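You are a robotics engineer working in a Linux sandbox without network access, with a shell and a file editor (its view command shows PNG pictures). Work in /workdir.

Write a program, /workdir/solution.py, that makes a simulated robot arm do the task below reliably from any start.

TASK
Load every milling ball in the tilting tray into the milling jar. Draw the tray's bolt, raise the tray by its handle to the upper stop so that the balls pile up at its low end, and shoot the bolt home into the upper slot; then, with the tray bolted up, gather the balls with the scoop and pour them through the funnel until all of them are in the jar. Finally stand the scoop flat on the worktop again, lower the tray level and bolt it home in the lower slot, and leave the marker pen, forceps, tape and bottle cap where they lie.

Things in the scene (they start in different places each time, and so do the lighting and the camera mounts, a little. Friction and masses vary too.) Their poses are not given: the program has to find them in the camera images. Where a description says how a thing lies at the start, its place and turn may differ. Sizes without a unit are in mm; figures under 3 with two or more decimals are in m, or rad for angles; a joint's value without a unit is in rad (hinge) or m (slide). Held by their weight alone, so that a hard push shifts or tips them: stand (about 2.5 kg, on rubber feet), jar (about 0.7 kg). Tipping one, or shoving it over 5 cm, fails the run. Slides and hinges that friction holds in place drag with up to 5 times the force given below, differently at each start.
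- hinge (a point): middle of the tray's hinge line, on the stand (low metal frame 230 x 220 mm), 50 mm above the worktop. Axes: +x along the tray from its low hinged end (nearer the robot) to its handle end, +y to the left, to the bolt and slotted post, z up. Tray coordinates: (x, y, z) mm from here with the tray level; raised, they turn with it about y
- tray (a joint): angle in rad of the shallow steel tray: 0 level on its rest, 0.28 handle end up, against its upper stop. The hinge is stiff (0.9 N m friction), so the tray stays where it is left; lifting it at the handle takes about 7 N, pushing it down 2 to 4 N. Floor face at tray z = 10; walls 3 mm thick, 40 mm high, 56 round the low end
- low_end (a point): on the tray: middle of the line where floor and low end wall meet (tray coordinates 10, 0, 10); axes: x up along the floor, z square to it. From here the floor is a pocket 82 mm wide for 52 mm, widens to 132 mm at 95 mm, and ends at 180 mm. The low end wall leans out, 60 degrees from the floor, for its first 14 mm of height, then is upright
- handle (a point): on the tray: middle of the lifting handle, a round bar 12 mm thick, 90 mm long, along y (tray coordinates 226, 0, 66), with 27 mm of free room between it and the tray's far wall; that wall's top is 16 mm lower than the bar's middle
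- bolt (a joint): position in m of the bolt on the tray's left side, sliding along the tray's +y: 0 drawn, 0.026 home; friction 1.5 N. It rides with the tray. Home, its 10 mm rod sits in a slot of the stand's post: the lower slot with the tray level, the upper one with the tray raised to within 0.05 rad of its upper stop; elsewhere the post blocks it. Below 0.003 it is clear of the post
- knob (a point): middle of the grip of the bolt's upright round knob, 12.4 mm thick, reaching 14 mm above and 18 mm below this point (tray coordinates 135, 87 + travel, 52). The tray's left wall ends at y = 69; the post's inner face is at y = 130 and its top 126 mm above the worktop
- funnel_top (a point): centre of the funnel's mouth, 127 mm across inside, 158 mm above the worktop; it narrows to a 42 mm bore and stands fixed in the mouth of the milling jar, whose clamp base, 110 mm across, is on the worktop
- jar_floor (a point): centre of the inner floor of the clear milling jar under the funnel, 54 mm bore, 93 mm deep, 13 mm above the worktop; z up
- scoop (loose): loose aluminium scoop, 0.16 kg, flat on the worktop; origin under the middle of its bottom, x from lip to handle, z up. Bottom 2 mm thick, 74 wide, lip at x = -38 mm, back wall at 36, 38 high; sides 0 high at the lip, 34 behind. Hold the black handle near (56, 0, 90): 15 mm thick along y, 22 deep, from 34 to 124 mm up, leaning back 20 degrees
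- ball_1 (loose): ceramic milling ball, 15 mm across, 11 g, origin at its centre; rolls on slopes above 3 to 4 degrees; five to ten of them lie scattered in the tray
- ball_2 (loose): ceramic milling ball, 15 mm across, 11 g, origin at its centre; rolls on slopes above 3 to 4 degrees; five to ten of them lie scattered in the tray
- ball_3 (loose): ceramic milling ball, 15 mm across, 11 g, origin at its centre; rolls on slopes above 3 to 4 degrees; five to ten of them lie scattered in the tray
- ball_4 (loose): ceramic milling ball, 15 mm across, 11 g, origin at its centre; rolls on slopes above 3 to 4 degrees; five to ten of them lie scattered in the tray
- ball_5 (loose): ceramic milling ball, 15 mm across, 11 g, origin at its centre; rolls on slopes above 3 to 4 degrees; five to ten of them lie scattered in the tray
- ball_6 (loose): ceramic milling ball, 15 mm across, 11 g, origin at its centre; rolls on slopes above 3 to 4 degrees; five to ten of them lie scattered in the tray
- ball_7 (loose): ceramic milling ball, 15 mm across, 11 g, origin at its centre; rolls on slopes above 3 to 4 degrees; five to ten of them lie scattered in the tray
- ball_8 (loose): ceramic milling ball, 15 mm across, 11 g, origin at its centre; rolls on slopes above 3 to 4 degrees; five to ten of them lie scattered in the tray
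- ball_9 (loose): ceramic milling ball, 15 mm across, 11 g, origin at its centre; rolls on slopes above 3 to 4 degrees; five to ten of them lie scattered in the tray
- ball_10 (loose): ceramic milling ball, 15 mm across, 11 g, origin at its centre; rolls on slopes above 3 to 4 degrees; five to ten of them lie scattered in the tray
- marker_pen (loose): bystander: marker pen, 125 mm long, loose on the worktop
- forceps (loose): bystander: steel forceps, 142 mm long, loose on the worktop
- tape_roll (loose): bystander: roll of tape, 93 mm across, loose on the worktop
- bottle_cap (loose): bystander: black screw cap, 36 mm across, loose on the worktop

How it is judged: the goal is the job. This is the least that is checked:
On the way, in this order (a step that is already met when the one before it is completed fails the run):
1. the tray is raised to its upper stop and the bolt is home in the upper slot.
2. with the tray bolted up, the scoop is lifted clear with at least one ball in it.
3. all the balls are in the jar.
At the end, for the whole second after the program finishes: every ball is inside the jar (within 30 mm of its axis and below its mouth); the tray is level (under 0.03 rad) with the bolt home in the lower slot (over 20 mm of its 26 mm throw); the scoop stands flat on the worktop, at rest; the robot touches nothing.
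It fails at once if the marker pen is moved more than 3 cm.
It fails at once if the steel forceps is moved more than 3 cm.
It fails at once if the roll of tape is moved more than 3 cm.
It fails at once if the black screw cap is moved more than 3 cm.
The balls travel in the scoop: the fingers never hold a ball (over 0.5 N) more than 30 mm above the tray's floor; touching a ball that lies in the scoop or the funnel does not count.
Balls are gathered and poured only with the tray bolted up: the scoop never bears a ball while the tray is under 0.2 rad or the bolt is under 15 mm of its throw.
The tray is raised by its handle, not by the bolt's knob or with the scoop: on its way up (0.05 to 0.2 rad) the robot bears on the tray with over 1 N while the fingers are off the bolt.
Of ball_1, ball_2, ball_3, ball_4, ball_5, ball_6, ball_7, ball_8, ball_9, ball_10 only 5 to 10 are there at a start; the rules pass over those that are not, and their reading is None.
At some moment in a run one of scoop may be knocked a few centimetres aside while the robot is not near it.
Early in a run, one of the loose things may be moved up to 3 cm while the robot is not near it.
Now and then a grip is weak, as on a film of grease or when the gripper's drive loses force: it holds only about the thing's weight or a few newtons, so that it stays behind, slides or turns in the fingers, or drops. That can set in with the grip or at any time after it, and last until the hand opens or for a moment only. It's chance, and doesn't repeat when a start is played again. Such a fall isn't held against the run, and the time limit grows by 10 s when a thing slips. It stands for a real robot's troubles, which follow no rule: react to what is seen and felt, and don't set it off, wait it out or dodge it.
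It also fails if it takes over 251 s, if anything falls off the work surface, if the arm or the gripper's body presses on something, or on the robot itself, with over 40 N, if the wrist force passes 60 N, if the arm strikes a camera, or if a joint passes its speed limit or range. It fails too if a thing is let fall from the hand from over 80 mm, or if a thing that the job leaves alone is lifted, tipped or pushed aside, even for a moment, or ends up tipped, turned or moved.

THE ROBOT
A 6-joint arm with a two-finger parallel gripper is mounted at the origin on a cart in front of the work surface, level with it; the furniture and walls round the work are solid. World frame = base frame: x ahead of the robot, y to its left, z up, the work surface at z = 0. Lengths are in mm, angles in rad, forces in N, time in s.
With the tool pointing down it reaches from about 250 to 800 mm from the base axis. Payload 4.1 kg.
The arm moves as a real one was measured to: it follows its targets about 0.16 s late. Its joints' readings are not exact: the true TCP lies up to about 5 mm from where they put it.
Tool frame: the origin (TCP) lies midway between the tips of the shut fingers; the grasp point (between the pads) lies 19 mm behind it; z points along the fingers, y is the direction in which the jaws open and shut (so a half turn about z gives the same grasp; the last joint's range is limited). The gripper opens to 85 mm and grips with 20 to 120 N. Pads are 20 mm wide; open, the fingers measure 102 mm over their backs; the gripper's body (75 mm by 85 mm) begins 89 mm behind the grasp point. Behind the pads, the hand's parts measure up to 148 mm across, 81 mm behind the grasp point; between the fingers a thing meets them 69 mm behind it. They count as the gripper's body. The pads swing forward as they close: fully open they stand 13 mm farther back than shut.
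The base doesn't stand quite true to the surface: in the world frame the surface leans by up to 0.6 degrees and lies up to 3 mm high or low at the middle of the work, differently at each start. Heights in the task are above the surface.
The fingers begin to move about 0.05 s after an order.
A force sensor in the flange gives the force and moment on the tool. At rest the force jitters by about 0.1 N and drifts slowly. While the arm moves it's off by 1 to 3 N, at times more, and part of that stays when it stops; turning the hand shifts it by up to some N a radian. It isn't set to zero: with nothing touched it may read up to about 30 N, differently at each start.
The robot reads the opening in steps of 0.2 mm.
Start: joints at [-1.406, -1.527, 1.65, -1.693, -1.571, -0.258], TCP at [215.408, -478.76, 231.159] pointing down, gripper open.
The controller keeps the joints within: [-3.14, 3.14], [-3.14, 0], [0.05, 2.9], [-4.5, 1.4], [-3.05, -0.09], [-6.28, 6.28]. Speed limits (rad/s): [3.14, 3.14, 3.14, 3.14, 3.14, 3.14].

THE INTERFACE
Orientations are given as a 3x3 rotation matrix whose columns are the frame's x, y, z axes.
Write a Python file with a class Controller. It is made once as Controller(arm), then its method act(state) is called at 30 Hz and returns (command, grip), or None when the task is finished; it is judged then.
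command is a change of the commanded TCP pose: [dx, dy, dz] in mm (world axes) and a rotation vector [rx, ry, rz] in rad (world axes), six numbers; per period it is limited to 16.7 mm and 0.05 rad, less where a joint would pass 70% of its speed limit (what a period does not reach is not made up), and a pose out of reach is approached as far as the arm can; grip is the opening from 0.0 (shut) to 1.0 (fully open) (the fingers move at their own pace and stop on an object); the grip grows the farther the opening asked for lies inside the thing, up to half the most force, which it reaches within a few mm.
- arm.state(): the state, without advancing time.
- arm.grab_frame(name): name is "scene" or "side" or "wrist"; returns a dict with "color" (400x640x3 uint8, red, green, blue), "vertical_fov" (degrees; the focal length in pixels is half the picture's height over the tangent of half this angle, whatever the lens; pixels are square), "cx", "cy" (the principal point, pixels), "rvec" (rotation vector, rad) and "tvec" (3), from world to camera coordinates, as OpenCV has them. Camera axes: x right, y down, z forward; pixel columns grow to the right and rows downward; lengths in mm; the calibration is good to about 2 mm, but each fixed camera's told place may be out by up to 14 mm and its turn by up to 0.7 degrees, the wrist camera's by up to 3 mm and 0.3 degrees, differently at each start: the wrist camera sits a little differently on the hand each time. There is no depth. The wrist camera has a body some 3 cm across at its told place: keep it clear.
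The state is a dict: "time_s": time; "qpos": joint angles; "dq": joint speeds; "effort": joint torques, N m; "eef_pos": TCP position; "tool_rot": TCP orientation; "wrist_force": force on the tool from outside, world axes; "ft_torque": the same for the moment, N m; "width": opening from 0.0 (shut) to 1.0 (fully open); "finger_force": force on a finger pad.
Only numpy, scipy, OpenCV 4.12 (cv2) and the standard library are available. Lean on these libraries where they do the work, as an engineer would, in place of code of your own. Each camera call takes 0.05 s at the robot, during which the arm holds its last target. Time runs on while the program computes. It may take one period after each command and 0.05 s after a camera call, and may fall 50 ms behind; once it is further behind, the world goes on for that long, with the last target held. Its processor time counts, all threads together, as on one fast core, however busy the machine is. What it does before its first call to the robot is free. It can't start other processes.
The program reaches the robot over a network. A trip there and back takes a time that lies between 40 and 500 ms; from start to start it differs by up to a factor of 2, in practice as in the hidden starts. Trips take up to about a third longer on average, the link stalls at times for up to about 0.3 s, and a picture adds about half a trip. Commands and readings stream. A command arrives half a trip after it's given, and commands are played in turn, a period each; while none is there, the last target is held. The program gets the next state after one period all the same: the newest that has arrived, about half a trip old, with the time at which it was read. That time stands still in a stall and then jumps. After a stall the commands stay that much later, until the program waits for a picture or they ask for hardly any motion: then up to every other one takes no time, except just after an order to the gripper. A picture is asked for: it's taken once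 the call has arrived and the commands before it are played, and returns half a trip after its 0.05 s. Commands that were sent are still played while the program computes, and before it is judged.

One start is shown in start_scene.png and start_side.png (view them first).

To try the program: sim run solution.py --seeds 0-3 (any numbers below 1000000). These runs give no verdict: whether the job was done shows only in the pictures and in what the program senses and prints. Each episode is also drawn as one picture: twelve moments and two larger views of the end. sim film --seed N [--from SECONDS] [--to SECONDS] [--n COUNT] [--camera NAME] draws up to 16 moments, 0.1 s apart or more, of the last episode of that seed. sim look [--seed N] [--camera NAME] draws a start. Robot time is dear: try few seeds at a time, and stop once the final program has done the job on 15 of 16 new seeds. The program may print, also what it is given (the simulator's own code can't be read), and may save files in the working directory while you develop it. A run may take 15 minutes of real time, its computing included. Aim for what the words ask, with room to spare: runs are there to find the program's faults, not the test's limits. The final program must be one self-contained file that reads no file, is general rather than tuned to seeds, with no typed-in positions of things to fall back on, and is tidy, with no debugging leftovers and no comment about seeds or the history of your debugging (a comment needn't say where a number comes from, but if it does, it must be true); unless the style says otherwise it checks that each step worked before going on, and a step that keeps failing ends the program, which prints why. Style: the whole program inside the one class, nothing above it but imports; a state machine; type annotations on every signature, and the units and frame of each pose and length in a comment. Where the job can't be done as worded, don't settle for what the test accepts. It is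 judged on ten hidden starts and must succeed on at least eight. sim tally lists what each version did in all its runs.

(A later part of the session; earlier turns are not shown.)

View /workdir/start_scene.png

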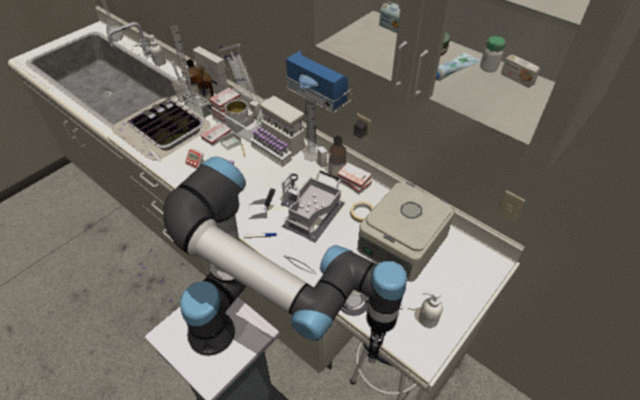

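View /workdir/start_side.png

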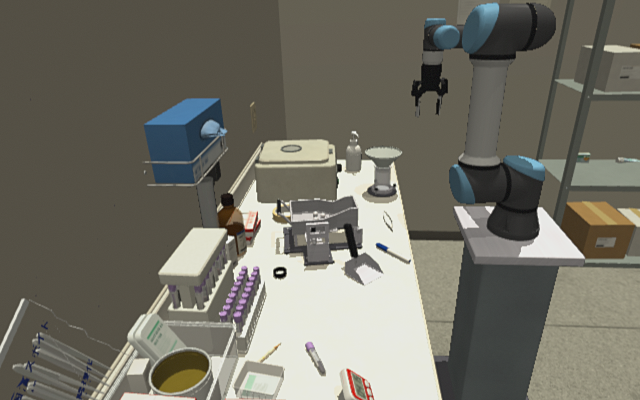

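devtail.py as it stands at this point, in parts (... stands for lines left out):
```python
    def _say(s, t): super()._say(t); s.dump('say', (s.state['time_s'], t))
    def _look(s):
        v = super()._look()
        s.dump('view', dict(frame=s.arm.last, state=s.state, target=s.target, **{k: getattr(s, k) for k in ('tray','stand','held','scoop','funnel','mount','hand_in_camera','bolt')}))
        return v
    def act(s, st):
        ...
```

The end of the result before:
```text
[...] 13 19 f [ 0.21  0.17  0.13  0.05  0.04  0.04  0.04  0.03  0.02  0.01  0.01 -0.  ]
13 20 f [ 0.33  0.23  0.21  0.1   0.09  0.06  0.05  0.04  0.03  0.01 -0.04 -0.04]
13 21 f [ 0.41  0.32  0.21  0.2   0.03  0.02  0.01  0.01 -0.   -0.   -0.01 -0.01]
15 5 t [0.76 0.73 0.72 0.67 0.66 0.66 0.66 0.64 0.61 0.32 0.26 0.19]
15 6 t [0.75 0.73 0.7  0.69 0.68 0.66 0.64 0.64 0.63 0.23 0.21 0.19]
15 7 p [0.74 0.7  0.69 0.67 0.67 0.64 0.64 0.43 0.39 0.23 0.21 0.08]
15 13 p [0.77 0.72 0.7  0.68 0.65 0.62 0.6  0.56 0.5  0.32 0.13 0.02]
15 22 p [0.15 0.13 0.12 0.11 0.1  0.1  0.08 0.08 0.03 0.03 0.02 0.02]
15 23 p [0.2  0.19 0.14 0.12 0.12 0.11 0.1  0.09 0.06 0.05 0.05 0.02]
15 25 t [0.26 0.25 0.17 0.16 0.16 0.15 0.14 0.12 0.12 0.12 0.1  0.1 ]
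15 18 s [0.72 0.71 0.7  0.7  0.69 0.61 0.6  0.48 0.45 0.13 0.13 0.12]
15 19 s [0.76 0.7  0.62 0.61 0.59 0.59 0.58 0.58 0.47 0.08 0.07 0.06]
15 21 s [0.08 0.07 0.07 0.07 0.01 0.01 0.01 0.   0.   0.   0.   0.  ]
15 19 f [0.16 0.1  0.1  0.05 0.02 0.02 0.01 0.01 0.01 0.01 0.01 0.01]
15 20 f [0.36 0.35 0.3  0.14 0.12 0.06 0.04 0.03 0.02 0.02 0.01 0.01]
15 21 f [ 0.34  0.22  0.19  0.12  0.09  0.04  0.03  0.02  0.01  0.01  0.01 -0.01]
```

```bash
cd /workdir; cp solution.py v1.py; python3 - <<'E'
s=open('solution.py').read()
vision=s[s.index("    # ------------------------------------------------------------------ vision"):]
head='''from typing import Any, Callable, Generator, Iterable, Optional, Sequence

import cv2
import numpy as np
from scipy.spatial.transform import Rotation


class Controller:
    """Loads the milling balls from the tilting tray into the jar.

    A state machine: every state is a generator that yields one command per period and
    returns the name of the next state. Things are found by fitting edge models to the
    wrist camera's pictures; end stops, the tray's floor and the worktop are found by touch.

    Lengths are in mm, angles in rad, forces in N and times in s. A pose is a 4x4 matrix,
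    in the world frame unless said otherwise. The frames are:
      world   the robot's base, z up
      hand    at the TCP, z up along the hand, y across the jaws, camera on the -x side
      tray    at the hinge, x to the handle, y to the bolt, z square to the floor
      scoop   under the middle of its bottom, x from lip to handle, z up
      funnel  on the worktop under the funnel's axis, z up
    """

    Command = tuple[np.ndarray, float]
    Motion = Generator[Command, None, Any]
    View = dict[str, Any]
    Model = dict[str, np.ndarray]

    RATE = 30.0  # Hz
    TOOL_IN_HAND = np.diag([-1.0, 1.0, -1.0, 1.0])  # pose of the tool frame, hand frame
    FULL_OPENING = 85.0  # mm between the pads
    PAD_DEPTH = 19.0  # mm from the TCP up to the grasp point, hand frame
    YAW_RANGE = (-2.0, 8.2)  # rad, world: hand yaws that keep the last joint in range
    TRAVEL_Z = 280.0  # mm, world: TCP above the things, wrist below the wall cabinet
    CREEP = 3.0  # mm/s when feeling for a contact

    # TCP places (mm, world) for looking over the bench, and the regions searched
    # (x min, y min, x max, y max; mm, world).
    SURVEY = ((460, -330, 380), (480, -110, 380), (480, 110, 380), (460, 330, 380))
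    TRAY_REGION = (330, -260, 600, 260)
    BENCH_REGION = (300, -560, 680, 560)

    HINGE_HEIGHT = 50.0  # mm above the worktop
    TRAY_UP = 0.28  # rad
    FLOOR_Z = 10.0  # mm, tray frame
    LOW_END_X = 10.0  # mm, tray frame
    HANDLE = (226.0, 0.0, 66.0)  # mm, tray frame
    KNOB = (135.0, 87.0, 52.0)  # mm, tray frame, bolt drawn
    THROW = 26.0  # mm along the tray's y
    LIP = (-38.0, 0.0, 0.0)  # mm, scoop frame
    SCOOP_GRASP = (54.0, 0.0, 84.0)  # mm, scoop frame
    FUNNEL_Z = 158.0  # mm above the worktop
    THROAT_Z = 115.0  # mm above the worktop: where balls would jam in the funnel
    BALL_RADIUS = 7.5  # mm
    BEAD_RADIUS = 2.3  # mm, the rolled rim of the tray
    CARRY_PITCH = 0.38  # rad, world: the scoop's lip raised

    EDGE, BEAD, DARK = 0, 1, 2  # kinds of marks: any step, bright ridge, dark outline
    SEEN = 0.5  # share of a model's marks that must lie on edges
    TRIES = 4  # visits to a state, for either way of the tray
    MORE_TRIES = {"inspect_tray": 16, "find_scoop": 8, "inspect_pocket": 8}

    class Failure(Exception):
        """A step cannot be completed."""

    class Dropped(Exception):
        """The scoop has left the fingers."""

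    def __init__(self, arm: Any) -> None:
        self.arm = arm
        self.state: dict[str, Any] = arm.state()
        self.target = self._hand()  # commanded pose of the hand
        self.yaw = float(self._angles(self.target)[0])  # rad, world, not wrapped
        self.opening = self.FULL_OPENING  # mm, commanded
        self.models = self._build_models()
        self.hand_in_camera = np.eye(4)  # pose of the hand, camera frame, as told
        self.mount = np.eye(4)  # correction to that pose, hand frame
        self.tray = np.eye(4)  # pose as last seen
        self.stand = np.eye(4)  # pose of the tray when level
        self.angle = 0.0  # rad, of the tray as last seen
        self.bolt = self.THROW  # mm of travel as last seen
        self.funnel = np.eye(4)  # pose
        self.scoop = np.eye(4)  # pose where it last stood
        self.parking = np.eye(4)  # pose where it last stood on the worktop
        self.grasped = np.eye(4)  # pose of the scoop, hand frame, when taken
        self.held = np.eye(4)  # pose of the scoop, hand frame, as last seen
        self.holding = False
        self.balls = 0  # seen in the tray before any was taken
        self.poured = 0
        self.pours = 0
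        self.emptied = False
        self.jammed = False
        self.machine = self._run()

    def act(self, state: dict[str, Any]) -> Optional[Command]:
        self.state = state
        return next(self.machine, None)

    # ------------------------------------------------------------------ state machine

    def _run(self) -> Motion:
        name = "survey"
        visits: dict[tuple[str, bool], int] = {}
        while name != "done":
            key = (name, self.emptied)
            visits[key] = visits.get(key, 0) + 1
            try:
                if visits[key] > self.MORE_TRIES.get(name, self.TRIES):
                    raise self.Failure("it keeps failing")
                self._say(name)
                name = yield from getattr(self, "_state_" + name)()
            except self.Dropped:
                self._say("the scoop has dropped")
                name = "search_scoop"
            except self.Failure as failure:
                self._say(f"giving up at {name}: {failure}")
                return
        self._say(f"done: counted {self.balls} balls in the tray and {self.poured} poured")

    def _say(self, text: str) -> None:
        print(f"{self.state['time_s']:6.1f} s  {text}")

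    def _state_survey(self) -> Motion:
        """Calibrates the camera and finds the tray, the funnel and the scoop."""
        frame = self.arm.grab_frame("wrist")
        self.hand_in_camera = self._extrinsics(frame) @ self._hand()
        views = yield from self._look_over_bench()
        own = [dict(view, hand=np.eye(4), free=np.ones_like(view["free"])) for view in views]
        self.mount, pads = self._fit("pads", self.mount, own, (3, 3, 3, 1e-5, 1e-5, 1e-5))
        self.stand, tray = self._find("tray", views, self._pose((0, 0, self.HINGE_HEIGHT)),
                                      self.TRAY_REGION, np.arange(-0.8, 0.81, 0.05))
        self.funnel, funnel = self._find("funnel", views, np.eye(4), self.BENCH_REGION, [0.0])
        self.scoop, _ = self._find("scoop", views, np.eye(4), self.BENCH_REGION, np.arange(0, 6.28, 0.17))
        if min(pads, tray, funnel) < self.SEEN:
            self._say(f"poorly seen: pads {pads:.2f}, tray {tray:.2f}, funnel {funnel:.2f}")
            return "survey"
        yield from self._travel(self._tray_viewpoint(180.0))
        views = [self._look()]
        yield from self._reach(self._tray_viewpoint(70.0))
        views.append(self._look())
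        self.stand, _ = self._fit("tray", self._upright(self.stand), views, (5, 5, 5, 0.001, 0.001, 0.03))
        self.balls = self._count_balls(views[-1], self.stand, self.FLOOR_Z, (13, -58, 182, 58))
        return "inspect_tray"

    def _state_inspect_tray(self) -> Motion:
        """Reads the tray's angle and the bolt, and picks the step that is due."""
        self.opening = self.FULL_OPENING
        yield from self._reach(self._tray_viewpoint(70.0))
        view = self._look()
        guesses = [self.stand @ self._pose((0, 0, 0), 0, -angle) for angle in np.linspace(0, self.TRAY_UP, 6)]
        tray, support = self._best_fit("tray", guesses, [view], (0.5, 1, 0.1, 0.0005, 0.03, 0.004))
        guesses = [tray @ self._pose((0, travel, 0)) for travel in np.linspace(0, self.THROW, 6)]
        knob, knob_support = self._best_fit("knob", guesses, [view], (0.7, 5, 0.3, 1e-4, 1e-4, 1e-4), (4, 2))
        if min(support, knob_support) < self.SEEN:
            self._say(f"poorly seen: tray {support:.2f}, knob {knob_support:.2f}")
            return "inspect_tray"
        self.tray = tray
        self.angle = -float(self._angles(np.linalg.inv(self.stand) @ tray)[1])
        self.stand = tray @ self._pose((0, 0, 0), 0, self.angle)
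        self.bolt = float((np.linalg.inv(tray) @ knob)[1, 3])
        self._say(f"tray at {self.angle:.3f} rad, bolt at {self.bolt:.1f} mm")
        if abs(self.angle - self._wanted_angle()) > 0.022:
            return "draw_bolt" if self.bolt > 2.0 else "swing_tray"
        if self.bolt < self.THROW - 3.0:
            return "shoot_bolt"
        return "done" if self.emptied else "find_scoop"

    def _state_draw_bolt(self) -> Motion:
        yield from self._slide_bolt(0.0)
        return "inspect_tray"

    def _state_shoot_bolt(self) -> Motion:
        yield from self._slide_bolt(self.THROW)
        return "inspect_tray"

    def _state_swing_tray(self) -> Motion:
        """Takes the handle and turns the tray until it meets its stop or its rest."""
        grasp = self._pose(self.HANDLE, np.pi / 2) @ self._pose((0, 0, -14))  # hand pose, tray frame
        yield from self._take(self.tray @ grasp, 0.0)
        sign = np.sign(self._wanted_angle() - self.angle)
        turn = self._wanted_angle() - self.angle - sign * 0.012  # rad
        if (yield from self._follow(lambda share: self.tray @ self._pose((0, 0, 0), 0, -turn * share) @ grasp,
                                    0.5 + 7 * abs(turn), 35.0)):
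            yield from self._settle()
            way = sign * np.cross(self.target[:3, 3] - self.tray[:3, 3], self.tray[:3, 1])
            yield from self._touch(way / np.linalg.norm(way), 7.0, 3.5)
        yield from self._let_go(32.0, 55.0)
        return "inspect_tray"

    def _state_search_scoop(self) -> Motion:
        """Looks for the scoop all over the bench and in the tray."""
        views = yield from self._look_over_bench()
        scoop, support = self._find_scoop(views, self.BENCH_REGION)
        if support < self.SEEN:
            self._say("the scoop is nowhere to be seen standing")
            return "search_scoop"
        self.scoop = scoop
        return "find_scoop"

    def _state_find_scoop(self) -> Motion:
        """Finds the scoop afresh near where it stood, and ends just above its handle."""
        self.opening = self.FULL_OPENING
        views = []
        for side, go in ((70.0, self._travel), (-50.0, self._reach)):
            viewpoint = self._upright(self.scoop) @ self._pose((70, side, 0))
            viewpoint[2, 3] = min(viewpoint[2, 3] + 240, self.TRAVEL_Z)
            yield from go(viewpoint)
            views.append(self._look())
        x, y = self.scoop[:2, 3]
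        scoop, support = self._find_scoop(views, (x - 130, y - 130, x + 130, y + 130))
        if support < self.SEEN:
            return "search_scoop"
        shift = np.linalg.inv(self.scoop) @ scoop
        self.scoop = scoop
        if np.linalg.norm(shift[:2, 3]) > 40 or abs(self._angles(shift)[0]) > 0.6:
            self._say("the scoop has moved")
            return "find_scoop"
        yield from self._reach(self._scoop_grasp() @ self._pose((0, 0, 80)))
        views.append(self._look())
        self.scoop, _ = self._fit("scoop", scoop, views, (3, 3, 1, 0.002, 0.002, 0.05))
        _, support = self._fit("scoop", self.scoop, views[-1:], (0.5, 0.5, 0.5, 0.002, 0.002, 0.005), (2,))
        return "take_scoop" if support >= self.SEEN else "find_scoop"

    def _state_take_scoop(self) -> Motion:
        """Grips the scoop's handle, lifts a little and checks that the scoop came along."""
        grasp = self._scoop_grasp()
        if self.scoop[2, 3] < self.HINGE_HEIGHT / 2:
            self.parking = self.scoop
        self.opening = 40.0
        yield from self._move(grasp, speed=120)
        yield from self._grip(0.0)
        if abs(self._width() - 14.5) < 3.0:
            self.held = np.linalg.inv(grasp) @ self.scoop
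            self._see_held(self._look())
            self.grasped = self.held
            yield from self._move(grasp @ self._pose((0, 0, 20)), speed=80)
            if self._see_held(self._look()):
                self.holding = True
                return "park_scoop" if self.emptied else "inspect_pocket"
            yield from self._grip(40.0)
        yield from self._let_go(40.0, 90.0)
        return "find_scoop"

    def _state_inspect_pocket(self) -> Motion:
        """With the scoop over the tray, checks the grip, the tray's place and the balls left."""
        yield from self._travel(self._lip_in_tray(62, 85, 0.1))
        view = self._look()
        firm = self._see_held(view)
        self._mask(view, view["hand"] @ self.held,
                   [(x, y, z) for y in (-41, 41) for x, z in ((-42, 0), (-16, 28), (40, 0), (40, 42))])
        tray, support = self._fit("tray", self.tray, [view], (2, 2, 0.2, 0.0005, 0.0005, 0.003))
        if support >= self.SEEN:
            self.tray = tray
        left = self._count_balls(view, self.tray, self.FLOOR_Z, (11, -36, 50, 36))
        self.balls = max(self.balls, left)
        self._say(f"{left} balls at the low end")
        # A count that does not add up earns one more pass, even if the tray looks empty.
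        self.emptied = left == 0 and (self.pours > 1 or (self.pours == 1 and self.poured >= self.balls))
        if self.emptied or self.jammed:
            return "park_scoop"
        return "gather" if firm else "regrip"

    def _state_gather(self) -> Motion:
        """Runs the lip down the floor under the balls, then up the end wall while tipping back."""
        dip = -0.06  # rad, tray frame: the lip leads, the heel clears the floor
        yield from self._move(self._lip_in_tray(72, 5, dip), speed=120)
        sunk = yield from self._touch(-self.tray[:3, 2], 12.0, 3.0)
        if sunk is None:
            self._say("the floor was not felt")
            return "regrip"
        floor = 5.0 - sunk + 0.8  # mm: height at which the lip skims the floor
        yield from self._move(self._lip_in_tray(72, floor, dip), settle=False)
        if not (yield from self._move(self._lip_in_tray(self.LOW_END_X + 3, floor, dip), speed=35, limit=14.0)):
            self._say("the scoop is blocked")
            yield from self._move(self._lip_in_tray(72, 10, dip), speed=60)
            return "inspect_pocket"
        pushed = yield from self._touch(-self.tray[:3, 0], 6.0, 3.5)
        wall = self.LOW_END_X + 3 - (6.0 if pushed is None else pushed) + 1.4  # mm, tray x: lip just clear
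        self._say(f"DBG floor {floor:.1f} wall {wall:.1f}")
        yield from self._move(self._lip_in_tray(wall, floor, dip), settle=False)

        def climb(share: float) -> np.ndarray:
            rise = 42.0 * share  # mm above the floor; the wall leans out for the first 14
            return self._lip_in_tray(wall - min(rise, 14.0) * np.tan(np.pi / 6), floor + rise, dip + 0.62 * share)

        yield from self._follow(climb, 2.8)
        yield from self._move(self._lip_in_tray(40, 75, self.TRAY_UP + self.CARRY_PITCH), speed=150)
        return "pour" if self._see_held(self._look()) else "regrip"

    def _state_pour(self) -> Motion:
        """Tips the scoop slowly over the funnel, the hand on the tray's side of it."""
        yield from self._travel(self._lip_at_funnel(60, 225, self.CARRY_PITCH))
        view = self._look()
        self._see_held(view)
        load = self._count_scooped(view)
        self._say(f"{load} balls in the scoop")
        self._mask(view, view["hand"] @ self.held, [(x, y, z) for x in (-42, 40) for y in (-41, 41) for z in (0, 40)])
        funnel, support = self._fit("funnel", self.funnel, [view], (4, 4, 1, 1e-4, 1e-4, 1e-4))
        if support >= self.SEEN:
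            self.funnel = funnel
        yield from self._move(self._lip_at_funnel(20, self.FUNNEL_Z + 18, 0.05), speed=100, settle=False)
        yield from self._follow(
            lambda share: self._lip_at_funnel(20, self.FUNNEL_Z + 18 - 16 * share, 0.05 - 0.45 * share), 4.0)
        yield from self._wait(0.5)
        yield from self._move(self._lip_at_funnel(30, 200, 0.0), settle=False)
        yield from self._move(self._lip_at_funnel(85, 225, self.CARRY_PITCH))
        view = self._look()
        self._see_held(view)
        kept = self._count_scooped(view)
        self.poured += load - kept
        if kept:
            return "pour"
        self.pours += 1
        self.jammed = self._funnel_jammed(view)
        return "inspect_pocket"

    def _state_regrip(self) -> Motion:
        """Stands the scoop on the tray's floor, to take it again."""
        yield from self._set_down(self.tray @ self._pose((106, 0, self.FLOOR_Z)))
        return "find_scoop"

    def _state_park_scoop(self) -> Motion:
        """Stands the scoop on the worktop where it was taken, and checks that it stands."""
        yield from self._travel(self._pose((0, 0, 45)) @ self.parking @ np.linalg.inv(self.held))
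        yield from self._set_down(self.parking)
        self.opening = self.FULL_OPENING
        yield from self._reach(self._scoop_grasp() @ self._pose((0, 0, 130)))
        x, y = self.scoop[:2, 3]
        scoop, support = self._find_scoop([self._look()], (x - 40, y - 40, x + 40, y + 40))
        if support < self.SEEN:
            self._say("the scoop is not standing where it was put")
            return "find_scoop"
        self.scoop = scoop
        if self.jammed:
            return "clear_funnel"
        yield from self._travel(self._tray_viewpoint(70.0))
        return "inspect_tray"

    def _state_clear_funnel(self) -> Motion:
        """Stirs the funnel's throat with the shut fingers."""
        self.opening = 0.0
        axis = self._funnel_frame()
        yield from self._travel(axis @ self._pose((0, 0, self.FUNNEL_Z - 10)))
        for x in (-8.0, 8.0):
            yield from self._move(axis @ self._pose((x, 0, self.THROAT_Z + 22)), speed=25, limit=8.0)
            yield from self._touch(-axis[:3, 2], 18.0, 5.0)
            yield from self._move(self.target @ self._pose((-x, 0, 0)), speed=10, limit=6.0)
        yield from self._move(axis @ self._pose((0, 0, 230)), settle=False)
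        self.opening = self.FULL_OPENING
        yield from self._reach(axis @ self._pose((170, 0, 240), 0, 0.3))
        self.jammed = self._funnel_jammed(self._look())
        if self.jammed:
            return "clear_funnel"
        yield from self._travel(self._tray_viewpoint(70.0))
        return "inspect_tray"

    # ------------------------------------------------------------------ tray and bolt

    def _wanted_angle(self) -> float:
        """Angle that the tray is to have now, rad."""
        return 0.0 if self.emptied else self.TRAY_UP

    def _tray_viewpoint(self, x: float) -> np.ndarray:
        """Hand pose that shows the tray and the knob, from x mm along the level tray."""
        return self._upright(self.stand) @ self._pose((x, 100, 200), np.pi / 2)

    def _take(self, grasp: np.ndarray, opening: float) -> Motion:
        """Comes down to the hand pose grasp, half open, and closes to opening, mm."""
        self.opening = 32.0
        yield from self._move(grasp @ self._pose((0, 0, 50)), settle=False)
        yield from self._move(grasp, speed=80)
        yield from self._grip(opening)

    def _let_go(self, opening: float, lift: float) -> Motion:
        """Opens to opening, mm, and backs away by lift, mm along the hand's z."""
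        yield from self._grip(opening)
        yield from self._move(self.target @ self._pose((0, 0, lift)), settle=False)

    def _slide_bolt(self, goal: float) -> Motion:
        """Slides the bolt to its end stop at goal, mm of travel.

        The grip is moderate, so that the knob slips before a blocked bolt shifts the stand.
        """
        x, y, z = self.KNOB
        yield from self._take(self.tray @ self._pose((x, y + self.bolt, z - 10), np.pi / 2), 8.5)
        way = np.sign(goal - self.bolt) * self.tray[:3, 1]
        run = max(abs(goal - self.bolt) - 1.5, 0.0)  # mm
        if (yield from self._move(self._pose(way * run) @ self.target, speed=25, limit=20.0)):
            yield from self._touch(way, 4.5, 4.0)
        yield from self._let_go(32.0, 50.0)

    # ------------------------------------------------------------------ scoop and funnel

    def _scoop_grasp(self) -> np.ndarray:
        """Hand pose that has the standing scoop's handle between the pads."""
        return self.scoop @ self._pose(self.SCOOP_GRASP) @ self._pose((0, 0, -self.PAD_DEPTH))

    def _lip_at(self, lip: np.ndarray) -> np.ndarray:
        """Hand pose that gives the middle of the held scoop's lip the pose lip."""
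        return lip @ np.linalg.inv(self.held @ self._pose(self.LIP))

    def _lip_in_tray(self, x: float, height: float, pitch: float) -> np.ndarray:
        """Hand pose for the lip at x and height over the floor (mm), pitched (rad), tray frame."""
        return self._lip_at(self.tray @ self._pose((x, 0, self.FLOOR_Z + height), 0, pitch))

    def _funnel_frame(self) -> np.ndarray:
        """Pose of the funnel, turned so that its x points at the tray's hinge."""
        x, y = self.stand[:2, 3] - self.funnel[:2, 3]
        return self._pose(self.funnel[:3, 3], np.arctan2(y, x))

    def _lip_at_funnel(self, x: float, z: float, pitch: float) -> np.ndarray:
        """Hand pose for the lip at x and z (mm), pitched (rad), in the turned funnel frame."""
        return self._lip_at(self._funnel_frame() @ self._pose((x, 0, z), 0, pitch))

    def _set_down(self, place: np.ndarray) -> Motion:
        """Lowers the held scoop into the pose place until it touches, and lets go."""
        yield from self._move(place @ self._pose((0, 0, 35)) @ np.linalg.inv(self.held), speed=120)
        self._see_held(self._look())
        yield from self._move(place @ self._pose((0, 0, 6)) @ np.linalg.inv(self.held), speed=60, limit=10.0)
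        self.holding = False
        yield from self._touch(-place[:3, 2], 14.0, 3.0)
        self.scoop = place
        yield from self._let_go(40.0, 80.0)

    def _find_scoop(self, views: list[View], region: Sequence[float]) -> tuple[np.ndarray, float]:
        """Pose and support of the scoop, standing in region (mm, world) or in the tray."""
        yaws = np.arange(0, 6.28, 0.15)
        finds = [self._find("scoop", views, np.eye(4), region, yaws)]
        x, y = (self.tray @ (100, 0, 0, 1))[:2]
        if region[0] < x < region[2] and region[1] < y < region[3]:
            floor = self.tray @ self._pose((0, 0, self.FLOOR_Z))
            finds.append(self._find("scoop", views, floor, (40, -30, 160, 30), yaws))
        return max(finds, key=lambda find: find[1])

    def _see_held(self, view: View) -> bool:
        """Updates the scoop's pose in the hand; tells whether the grip is still as it was taken."""
        pivot = self._pose((0, 0, self.PAD_DEPTH))  # the grasp point, hand frame
        own = [dict(view, hand=np.eye(4))]
        spread = (0.5, 0.5, 2, 0.003, 0.03, 0.005)
        held, support = self._fit("scoop", self.held, own, spread)
        guesses = [pivot @ self._pose((0, 0, 0), 0, turn) @ self._pose((0, 0, -slide - self.PAD_DEPTH)) @ self.held
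                   for turn in np.arange(-0.6, 0.31, 0.075) for slide in (0, 7, 14, 21, 28, 35)]
        other, other_support = self._best_fit("scoop", guesses, own, spread, (4, 2))
        if other_support > support + 0.08:
            held, support = other, other_support
        self._say(f"DBG held {held[:3, 3]} {np.degrees(self._angles(held))} {support:.2f} {other_support:.2f} ff {self.state['finger_force']:.0f}")
        if support < 0.8 * self.SEEN or self._width() < 10.0:
            return False
        self.held = held
        change = np.linalg.inv(pivot) @ held @ np.linalg.inv(self.grasped) @ pivot
        return bool(np.linalg.norm(change[:3, 3]) < 7.0 and abs(self._angles(change)[1]) < 0.11
                    and self.state["finger_force"] > 25.0)

    def _count_scooped(self, view: View) -> int:
        return self._count_balls(view, view["hand"] @ self.held, 2.0, (-30, -30, 29, 30))

    def _funnel_jammed(self, view: View) -> bool:
        """Whether balls lie in the throat; view must look in aslant, past the jar's floor."""
        return any(self._count_balls(view, self._funnel_frame(), self.THROAT_Z + rise - self.BALL_RADIUS, (-24, -24, 20, 24), 0.46)
                   for rise in (0.0, 12.0))

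    # ------------------------------------------------------------------ motion

    def _hand(self) -> np.ndarray:
        """Pose of the hand as last read."""
        tool = np.eye(4)
        tool[:3, :3], tool[:3, 3] = self.state["tool_rot"], self.state["eef_pos"]
        return tool @ self.TOOL_IN_HAND

    def _width(self) -> float:
        """Opening as last read, mm."""
        return self.state["width"] * self.FULL_OPENING

    def _command(self, pose: np.ndarray) -> Command:
        """The command that takes the hand's target to pose."""
        if self.holding and self._width() < 6.0:
            self.holding = False
            raise self.Dropped()
        shift = pose[:3, 3] - self.target[:3, 3]
        turn = Rotation.from_matrix(pose[:3, :3] @ self.target[:3, :3].T).as_rotvec()
        self.target = pose
        self.yaw += self._wrap(self._angles(pose)[0] - self.yaw)
        return np.r_[shift, turn], self.opening / self.FULL_OPENING

    def _wait(self, seconds: float) -> Motion:
        for _ in range(round(seconds * self.RATE)):
            yield self._command(self.target)

    def _settle(self) -> Motion:
        """Waits until the readings show the arm at rest at its target."""
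        for tick in range(round(1.5 * self.RATE)):
            yield self._command(self.target)
            error = np.linalg.norm(self._hand()[:3, 3] - self.target[:3, 3])
            if tick > 4 and error < 0.15 + 0.08 * max(tick - 15, 0) and np.abs(self.state["dq"]).max() < 0.01:
                return

    def _follow(self, path: Callable[[float], np.ndarray], seconds: float, limit: float = np.inf) -> Motion:
        """Leads the hand smoothly through the poses path(0) to path(1).

        Returns False, having stopped, if the wrist force changes by more than limit, N.
        """
        rest = self.state["wrist_force"]
        count = int(np.ceil(seconds * self.RATE))
        for share in np.arange(1, count + 1) / count:
            yield self._command(path(share * share * (3 - 2 * share)))
            if np.linalg.norm(self.state["wrist_force"] - rest) > limit:
                self._say("stopped by a force")
                yield from self._move(self._hand())
                return False
        return True

    def _move(self, goal: np.ndarray, speed: float = 400.0, settle: bool = True, limit: float = np.inf) -> Motion:
        """Moves the hand straight to the pose goal at up to speed, mm/s; returns as _follow does."""
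        start = np.r_[self.target[:3, 3], self.yaw, self._angles(self.target)[1:]]
        end = np.r_[goal[:3, 3], self._angles(goal)]
        end[3] = self.yaw + self._wrap(end[3] - self.yaw)
        end[3] += 2 * np.pi * (int(end[3] < self.YAW_RANGE[0]) - int(end[3] > self.YAW_RANGE[1]))
        span = end - start
        distance, turn = np.linalg.norm(span[:3]), np.linalg.norm(span[3:])
        seconds = max(1.5 * distance / speed, np.sqrt(distance / 250), 1.5 * turn / 1.3, np.sqrt(turn), 0.1)

        def line(share: float) -> np.ndarray:
            values = start + share * span
            return self._pose(values[:3], *values[3:])

        arrived = yield from self._follow(line, seconds, limit)
        if settle:
            yield from self._settle()
        return arrived

    def _reach(self, goal: np.ndarray) -> Motion:
        """Moves through free space to the pose goal, making up what the arm has left out."""
        for _ in range(self.TRIES):
            yield from self._move(goal, speed=300)
            for _ in range(2):
                miss = np.linalg.inv(goal) @ self._hand()
                if np.linalg.norm(miss[:3, 3]) < 0.7 and np.abs(self._angles(miss)).max() < 0.003:
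                    return
                yield from self._wait(0.5)
            self._say("DBG resync")
            self.target = self._hand()
        raise self.Failure("the arm does not reach the pose asked for")

    def _travel(self, goal: np.ndarray) -> Motion:
        """Goes to the pose goal by way of the travel height."""
        for pose in (self.target, goal):
            yield from self._move(self._pose((0, 0, self.TRAVEL_Z - pose[2, 3])) @ pose, settle=False)
        yield from self._reach(goal)

    def _touch(self, way: np.ndarray, reach: float, force: float) -> Motion:
        """Creeps along the unit vector way (world) until force N more resist.

        Returns how far the hand had gone then, mm, or None if nothing came within reach mm.
        """
        start = self.target
        origin, rest = self._hand()[:3, 3], self.state["wrist_force"]
        step = self.CREEP / self.RATE
        resistance = [0.0]
        for tick in range(1, round(reach / step) + 15):
            yield self._command(self._pose(way * min(tick * step, reach)) @ start)
            resistance.append(float((rest - self.state["wrist_force"]) @ way))
            if min(resistance[-2:]) > force:
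                gone = float((self._hand()[:3, 3] - origin) @ way)
                yield from self._move(self._pose(way * gone) @ start, settle=False)
                return gone
        return None

    def _grip(self, opening: float) -> Motion:
        """Orders an opening, mm, and waits for the fingers to come to rest."""
        if opening == self.opening:
            return
        self.opening = opening
        before, began = self._width(), self.state["time_s"]
        widths: dict[float, float] = {}
        while self.state["time_s"] - began < 2.5:
            yield self._command(self.target)
            widths[self.state["time_s"]] = self._width()
            recent = list(widths.values())[-5:]
            if abs(recent[-1] - before) > 2.5 and len(recent) == 5 and np.ptp(recent) < 0.3:
                return

    def _look_over_bench(self) -> Motion:
        """Takes a row of pictures from high over the bench's front edge; returns the views."""
        self.opening = self.FULL_OPENING
        views = []
        for place in self.SURVEY:
            yield from (self._reach if views else self._travel)(self._pose(place, 0.0, -0.15))
            views.append(self._look())
        return views

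'''
v=vision
a=v.index("    def _calibrate(");b=v.index("    def _marks(");v=v[:a]+v[b:]
v=v.replace('gap = self.state["width"] * self.FULL_OPENING / 2','gap = self._width() / 2')
v=v.replace("side = [(-38, 0, 1), (-38, 36.5, 1), (-14, 36.5, 23), (36.5, 36.5, 36), (36.5, 12, 37)]","side = [(-38, 0, 1), (-38, 36.5, 1), (-14, 36.5, 23), (32.5, 36.5, 36), (32.5, 12, 36)]")
v=v.replace("for x in (-7, 7) for y in (-3.5, 3.5)])","for x in (-6, 6) for y in (-3.5, 3.5)])")
v=v.replace("""        handle = self._apply(self._pose((56, 0, 90), 0, np.radians(20)), np.vstack([section + (0, 0, z) for z in (-56, 34)]))
""","""        handle = np.vstack([scale * section + (0, 0, z) for scale, z in ((0.8, -59), (1, -57), (1, 32.5), (0.8, 34.5))])
        handle = self._apply(self._pose((56, 0, 90), 0, np.radians(20)), handle)
""")
v=v.replace('''"black": handle,
''','''"black": handle, "pivot": np.array(self.SCOOP_GRASP),
''')
v=v.replace("""        nudges = np.array([np.tile(axis, (len(marks), 1)) for axis in np.eye(3)] + [np.cross(axis, points) for axis in np.eye(3)])
""","""        arms = points - model.get("pivot", 0.0)
        nudges = np.concatenate([np.eye(3)[:, None] + 0 * arms, np.cross(np.eye(3)[:, None], arms)])
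""")
v=v.replace("""        pose, total = guess, np.zeros(6)
""","""        pivot = self.models[name].get("pivot", np.zeros(3))
        pose, total = guess, np.zeros(6)
""").replace("pose = guess @ self._pose(total[:3], *total[:2:-1])","pose = guess @ self._pose(pivot + total[:3], *total[:2:-1]) @ self._pose(-pivot)")
a=v.index("    def _find(");b=v.index("    # ------------------------------------------------------------------ geometry")
v=v[:a]+'''    def _best_fit(self, name: str, guesses: list[np.ndarray], views: list[View], spread: Sequence[float],
                  reaches: Sequence[int] = (7, 4, 2, 2)) -> tuple[np.ndarray, float]:
        """The best supported of the fits from several guessed poses."""
        return max((self._fit(name, guess, views, spread, reaches) for guess in guesses), key=lambda fit: fit[1])

    def _find(self, name: str, views: list[View], ground: np.ndarray, region: Sequence[float],
              yaws: Sequence[float]) -> tuple[np.ndarray, float]:
        """Pose and support of a thing standing on the xy plane of the pose ground.

        It is sought in region (x min, y min, x max, y max; mm) at the given yaws, in that frame.
        """
        cell = 2.5  # mm
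        model = self.models[name]
        marks = np.vstack([model["marks"][::3], model.get("core", np.zeros((0, 7)))])
        margin = np.linalg.norm(marks[:, :2], axis=1).max() + 2 * cell
        columns, rows = np.ceil((np.array(region[2:]) - region[:2]) / cell).astype(int)
        size = (columns + int(2 * margin / cell), rows + int(2 * margin / cell))
        keys = [(4 * round(z / 4), kind == self.DARK) for z, kind in marks[:, [2, 6]]]
        layers = {(z, black): self._layer(views, ground @ self._pose((region[0] - margin, region[1] - margin, z)),
                                          size, cell, black)
                  for z, black in set(keys)}
        scores = np.zeros((len(yaws), rows, columns), np.float32)
        for score, yaw in zip(scores, yaws):
            cells = np.round(self._apply(self._pose((margin, margin, 0), yaw), marks[:, :3]) / cell).astype(int)
            doubled = 2 * (np.arctan2(marks[:, 4], marks[:, 3]) + yaw)
            for (i, j, _), key, angle in zip(cells, keys, doubled):
                for layer, gain in zip(layers[key], (1.5,) if key[1] else (np.cos(angle), np.sin(angle))):
                    score += np.float32(gain) * layer[j:j + rows, i:i + columns]
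        guesses = []
        while len(guesses) < 8 and scores.max() > -np.inf:
            k, j, i = np.unravel_index(scores.argmax(), scores.shape)
            guesses.append(ground @ self._pose((region[0] + i * cell, region[1] + j * cell, 0), yaws[k]))
            scores[np.cos(np.array(yaws) - yaws[k]) > 0.8, max(j - 12, 0):j + 13, max(i - 12, 0):i + 13] = -np.inf
        pose, support = self._best_fit(name, guesses, views, (8, 8, 3, 0.002, 0.002, 0.1))
        self._say(f"DBG {name} {pose[:3, 3]} {np.degrees(self._angles(pose))} {support:.2f}")
        return pose, support

    def _rectify(self, view: View, image: np.ndarray, plane: np.ndarray, size: tuple[int, int],
                 cell: float) -> np.ndarray:
        """Resamples a view's image on a grid of cell mm in the xy plane of the pose plane."""
        warp = view["lens"] @ (self._to_camera(view) @ plane)[:3, [0, 1, 3]] @ np.diag([cell, cell, 1.0])
        return cv2.warpPerspective(image, warp, size, flags=cv2.INTER_LINEAR | cv2.WARP_INVERSE_MAP)

    @staticmethod
    def _directions(image: np.ndarray, softness: float) -> np.ndarray:
        """Cosine and sine of twice the direction of the edges, fading where they are faint."""
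        gx, gy = (np.atleast_3d(cv2.Sobel(image, cv2.CV_32F, dx, 1 - dx)) for dx in (1, 0))
        return np.array([(gy * gy - gx * gx).sum(2), -2 * (gx * gy).sum(2)]) / ((gx * gx + gy * gy).sum(2) + softness)

    def _layer(self, views: list[View], plane: np.ndarray, size: tuple[int, int], cell: float,
               black: bool) -> list[np.ndarray]:
        """What the views agree on in the xy plane of the pose plane: blackness or edge directions."""
        total, count = 0.0, 0.7
        for view in views:
            if "log" not in view:
                view["log"] = np.log(view["grey"] + 25)
                dip = cv2.morphologyEx(view["log"], cv2.MORPH_BLACKHAT, np.ones((45, 45), np.uint8))
                view["black"] = np.clip(4 * dip - 3, -1, 1)
            image = self._rectify(view, view["black" if black else "log"], plane, size, cell)
            free = cv2.erode(self._rectify(view, view["free"], plane, size, cell), None).astype(np.float32)
            total, count = total + free * (image[None] if black else self._directions(image, 0.1)), count + free
        return [cv2.GaussianBlur(layer, (0, 0), 0.8) for layer in total / count]

    def _count_balls(self, view: View, frame: np.ndarray, floor: float, region: Sequence[float],
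                     roundness: float = 0.36) -> int:
        """Counts the balls on a floor at z = floor with their centres in region (mm, in the pose frame).

        A ball is a circle of the right size whose outline shows in all eight of its sectors.
        """
        cell, margin = 0.75, 10.5  # mm
        plane = frame @ self._pose((region[0] - margin, region[1] - margin, floor + self.BALL_RADIUS))
        size = tuple(int((region[k + 2] - region[k] + 2 * margin) / cell) for k in (0, 1))
        image = cv2.GaussianBlur(self._rectify(view, np.log(view["colour"] + 25), plane, size, cell), (0, 0), 0.7)
        edges = np.dstack(self._directions(image, 0.003))
        y, x = np.mgrid[-margin:margin + cell / 2:cell, -margin:margin + cell / 2:cell]
        bearing = np.arctan2(y, x)
        ring = np.exp(-0.5 * ((np.hypot(x, y) - self.BALL_RADIUS + 1) / 1.3) ** 2)
        sectors = []
        for middle in np.arange(8) * np.pi / 4:
            weight = ring * np.maximum(np.cos(bearing - middle), 0) ** 6
            template = -np.dstack([np.cos(2 * bearing), np.sin(2 * bearing)]) * (weight / weight.sum())[..., None]
            sectors.append(cv2.matchTemplate(edges, template.astype(np.float32), cv2.TM_CCORR))
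        scores = np.sort(sectors, axis=0)[:3].mean(0)
        count = 0
        dbg = []
        while scores.max() > roundness:
            dbg.append(scores.max())
            cv2.circle(scores, cv2.minMaxLoc(scores)[3], round(1.6 * self.BALL_RADIUS / cell), -1.0, -1)
            count += 1
        self._say(f"DBG balls {np.array(dbg)} next {scores.max():.2f}")
        return count

'''+v[b:]
open('solution.py','w').write(head+v)
E
sed -i "s/'hand_in_camera','bolt')/'hand_in_camera','bolt','grasped')/" devtail.py
cat > t8.py <<'E'
from lib import *
import time
for s in (13,15):
    V=load(s)['view'];H=None
    for i in (11,12,13,15,17,18,19,20,21,22):
        c,v=ctl(V[i]);c.held=V[11]['held'] if H is None else H;c.grasped=c.held;t=time.time();r=c._see_held(v);H=c.held
    print(time.time()-t)
    for tn,sl in ((.2,0),(.4,-10),(.1,-20),(0,-14)):
      for i in (12,18):
        c,v=ctl(V[i]);c.held=c._pose((0,0,19-sl),0,tn)@c._pose((0,0,-19))@H;print(c._see_held(v))
    c,v=ctl(V[13]);c._count_balls(v,V[14]['tray'],10,(11,-36,50,36));c,v=ctl(V[19]);c._count_scooped(v)
E
python3 t8.py
```

```text
  51.5 s  DBG held [-53.88   0.05 -64.59] [-0.04 -0.01  0.05] 0.68 0.68 ff 59
  52.9 s  DBG held [-53.95   0.01 -64.32] [ 0.03 -0.02  0.08] 0.75 0.74 ff 59
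  57.1 s  DBG held [-54.16  -0.07 -63.88] [0.09 0.02 0.13] 0.70 0.67 ff 59
  66.0 s  DBG held [-54.48  -0.17 -63.56] [0.12 0.12 0.12] 0.54 0.55 ff 59
  72.0 s  DBG held [-54.22  -0.39 -63.4 ] [ 0.32 -0.13  0.11] 0.76 0.77 ff 59
  73.8 s  DBG held [-54.24  -0.46 -62.06] [ 0.46 -0.08  0.12] 0.73 0.75 ff 59
  77.4 s  DBG held [-54.17  -0.4  -62.25] [ 0.47 -0.21  0.14] 0.85 0.88 ff 59
  83.1 s  DBG held [-49.35   0.27 -64.35] [ 0.22 -3.38  0.19] 0.82 0.85 ff 66
  84.4 s  DBG held [-49.12   0.27 -64.42] [-0.04 -3.6   0.25] 0.83 0.83 ff 66
  87.7 s  DBG held [-49.21   0.17 -64.6 ] [-0.07 -3.44  0.21] 0.70 0.72 ff 66
0.1532597541809082
  52.9 s  DBG held [-53.85  -0.02 -63.65] [ 0.08 -0.42  0.2 ] 0.75 0.75 ff 59
False
  73.8 s  DBG held [-54.29  -0.41 -61.8 ] [0.37 0.26 0.13] 0.71 0.71 ff 59
False
  52.9 s  DBG held [-53.81  -0.3  -62.15] [ 0.17 -1.25  0.13] 0.79 0.79 ff 59
False
  73.8 s  DBG held [-53.8   -0.59 -58.51] [ 0.27 -2.62  0.05] 0.74 0.74 ff 59
False
  52.9 s  DBG held [-53.75   0.01 -63.76] [ 0.07 -0.47  0.2 ] 0.73 0.73 ff 59
False
  73.8 s  DBG held [-54.21  -0.5  -60.65] [ 0.38 -0.17  0.11] 0.71 0.71 ff 59
False
  52.9 s  DBG held [-55.4   -0.55 -60.57] [0.33 0.99 0.08] 0.76 0.76 ff 59
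False
  73.8 s  DBG held [-54.33  -0.42 -61.71] [0.4  0.38 0.15] 0.72 0.72 ff 59
False
  57.1 s  DBG balls [0.72 0.62 0.62 0.59 0.58 0.55 0.53 0.53 0.52] next 0.18
  77.4 s  DBG balls [0.64 0.62 0.61 0.58 0.58 0.56 0.55 0.49 0.46] next 0.14
  53.8 s  DBG held [-50.49   0.05 -61.25] [-0.09 -1.93  0.12] 0.75 0.60 ff 59
  55.3 s  DBG held [-50.77   0.13 -60.6 ] [-0.16 -1.62  0.09] 0.80 0.81 ff 59
  60.4 s  DBG held [-51.34   0.16 -60.82] [-0.27 -1.1   0.07] 0.66 0.67 ff 59
  68.8 s  DBG held [-49.53   0.16 -61.64] [-0.32 -2.22  0.04] 0.74 0.73 ff 59
  76.9 s  DBG held [-51.09   0.22 -59.88] [-0.35 -1.11  0.04] 0.56 0.57 ff 59
  78.8 s  DBG held [-50.85   0.14 -60.45] [-0.3  -1.19  0.02] 0.80 0.84 ff 59
  82.5 s  DBG held [-51.15   0.11 -61.06] [-0.32 -0.92  0.01] 0.82 0.85 ff 59
  87.9 s  DBG held [-48.7   -0.03 -61.98] [-0.22 -2.45 -0.04] 0.71 0.61 ff 64
  89.3 s  DBG held [-48.72  -0.1  -62.05] [-0.14 -2.39 -0.04] 0.67 0.70 ff 64
  92.9 s  DBG held [-48.8    0.04 -61.77] [-0.15 -2.14 -0.03] 0.66 0.70 ff 64
0.17013764381408691
  55.3 s  DBG held [-51.08   0.13 -62.86] [-0.27  0.32  0.  ] 0.82 0.82 ff 59
False
  78.8 s  DBG held [-51.07   0.03 -63.26] [-0.21  0.39 -0.02] 0.86 0.86 ff 59
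False
  55.3 s  DBG held [-50.58   0.06 -60.25] [-0.23 -1.94 -0.01] 0.84 0.84 ff 59
False
  78.8 s  DBG held [-50.81   0.12 -59.87] [-0.19 -1.36 -0.03] 0.83 0.83 ff 59
False
  55.3 s  DBG held [-51.01   0.15 -62.53] [-0.28 -0.1  -0.  ] 0.85 0.85 ff 59
False
  78.8 s  DBG held [-50.95   0.12 -60.99] [-0.23 -0.54 -0.01] 0.85 0.85 ff 59
False
  55.3 s  DBG held [-50.73   0.01 -58.51] [-0.17 -1.13 -0.05] 0.80 0.85 ff 59
False
  78.8 s  DBG held [-50.96   0.1  -62.07] [-0.25 -0.59  0.01] 0.86 0.86 ff 59
False
  60.4 s  DBG balls [0.75 0.7  0.69 0.64 0.61 0.57 0.56 0.5  0.41] next 0.31
  82.5 s  DBG balls [0.73 0.65 0.59 0.58 0.56 0.55 0.55 0.53] next 0.34
```

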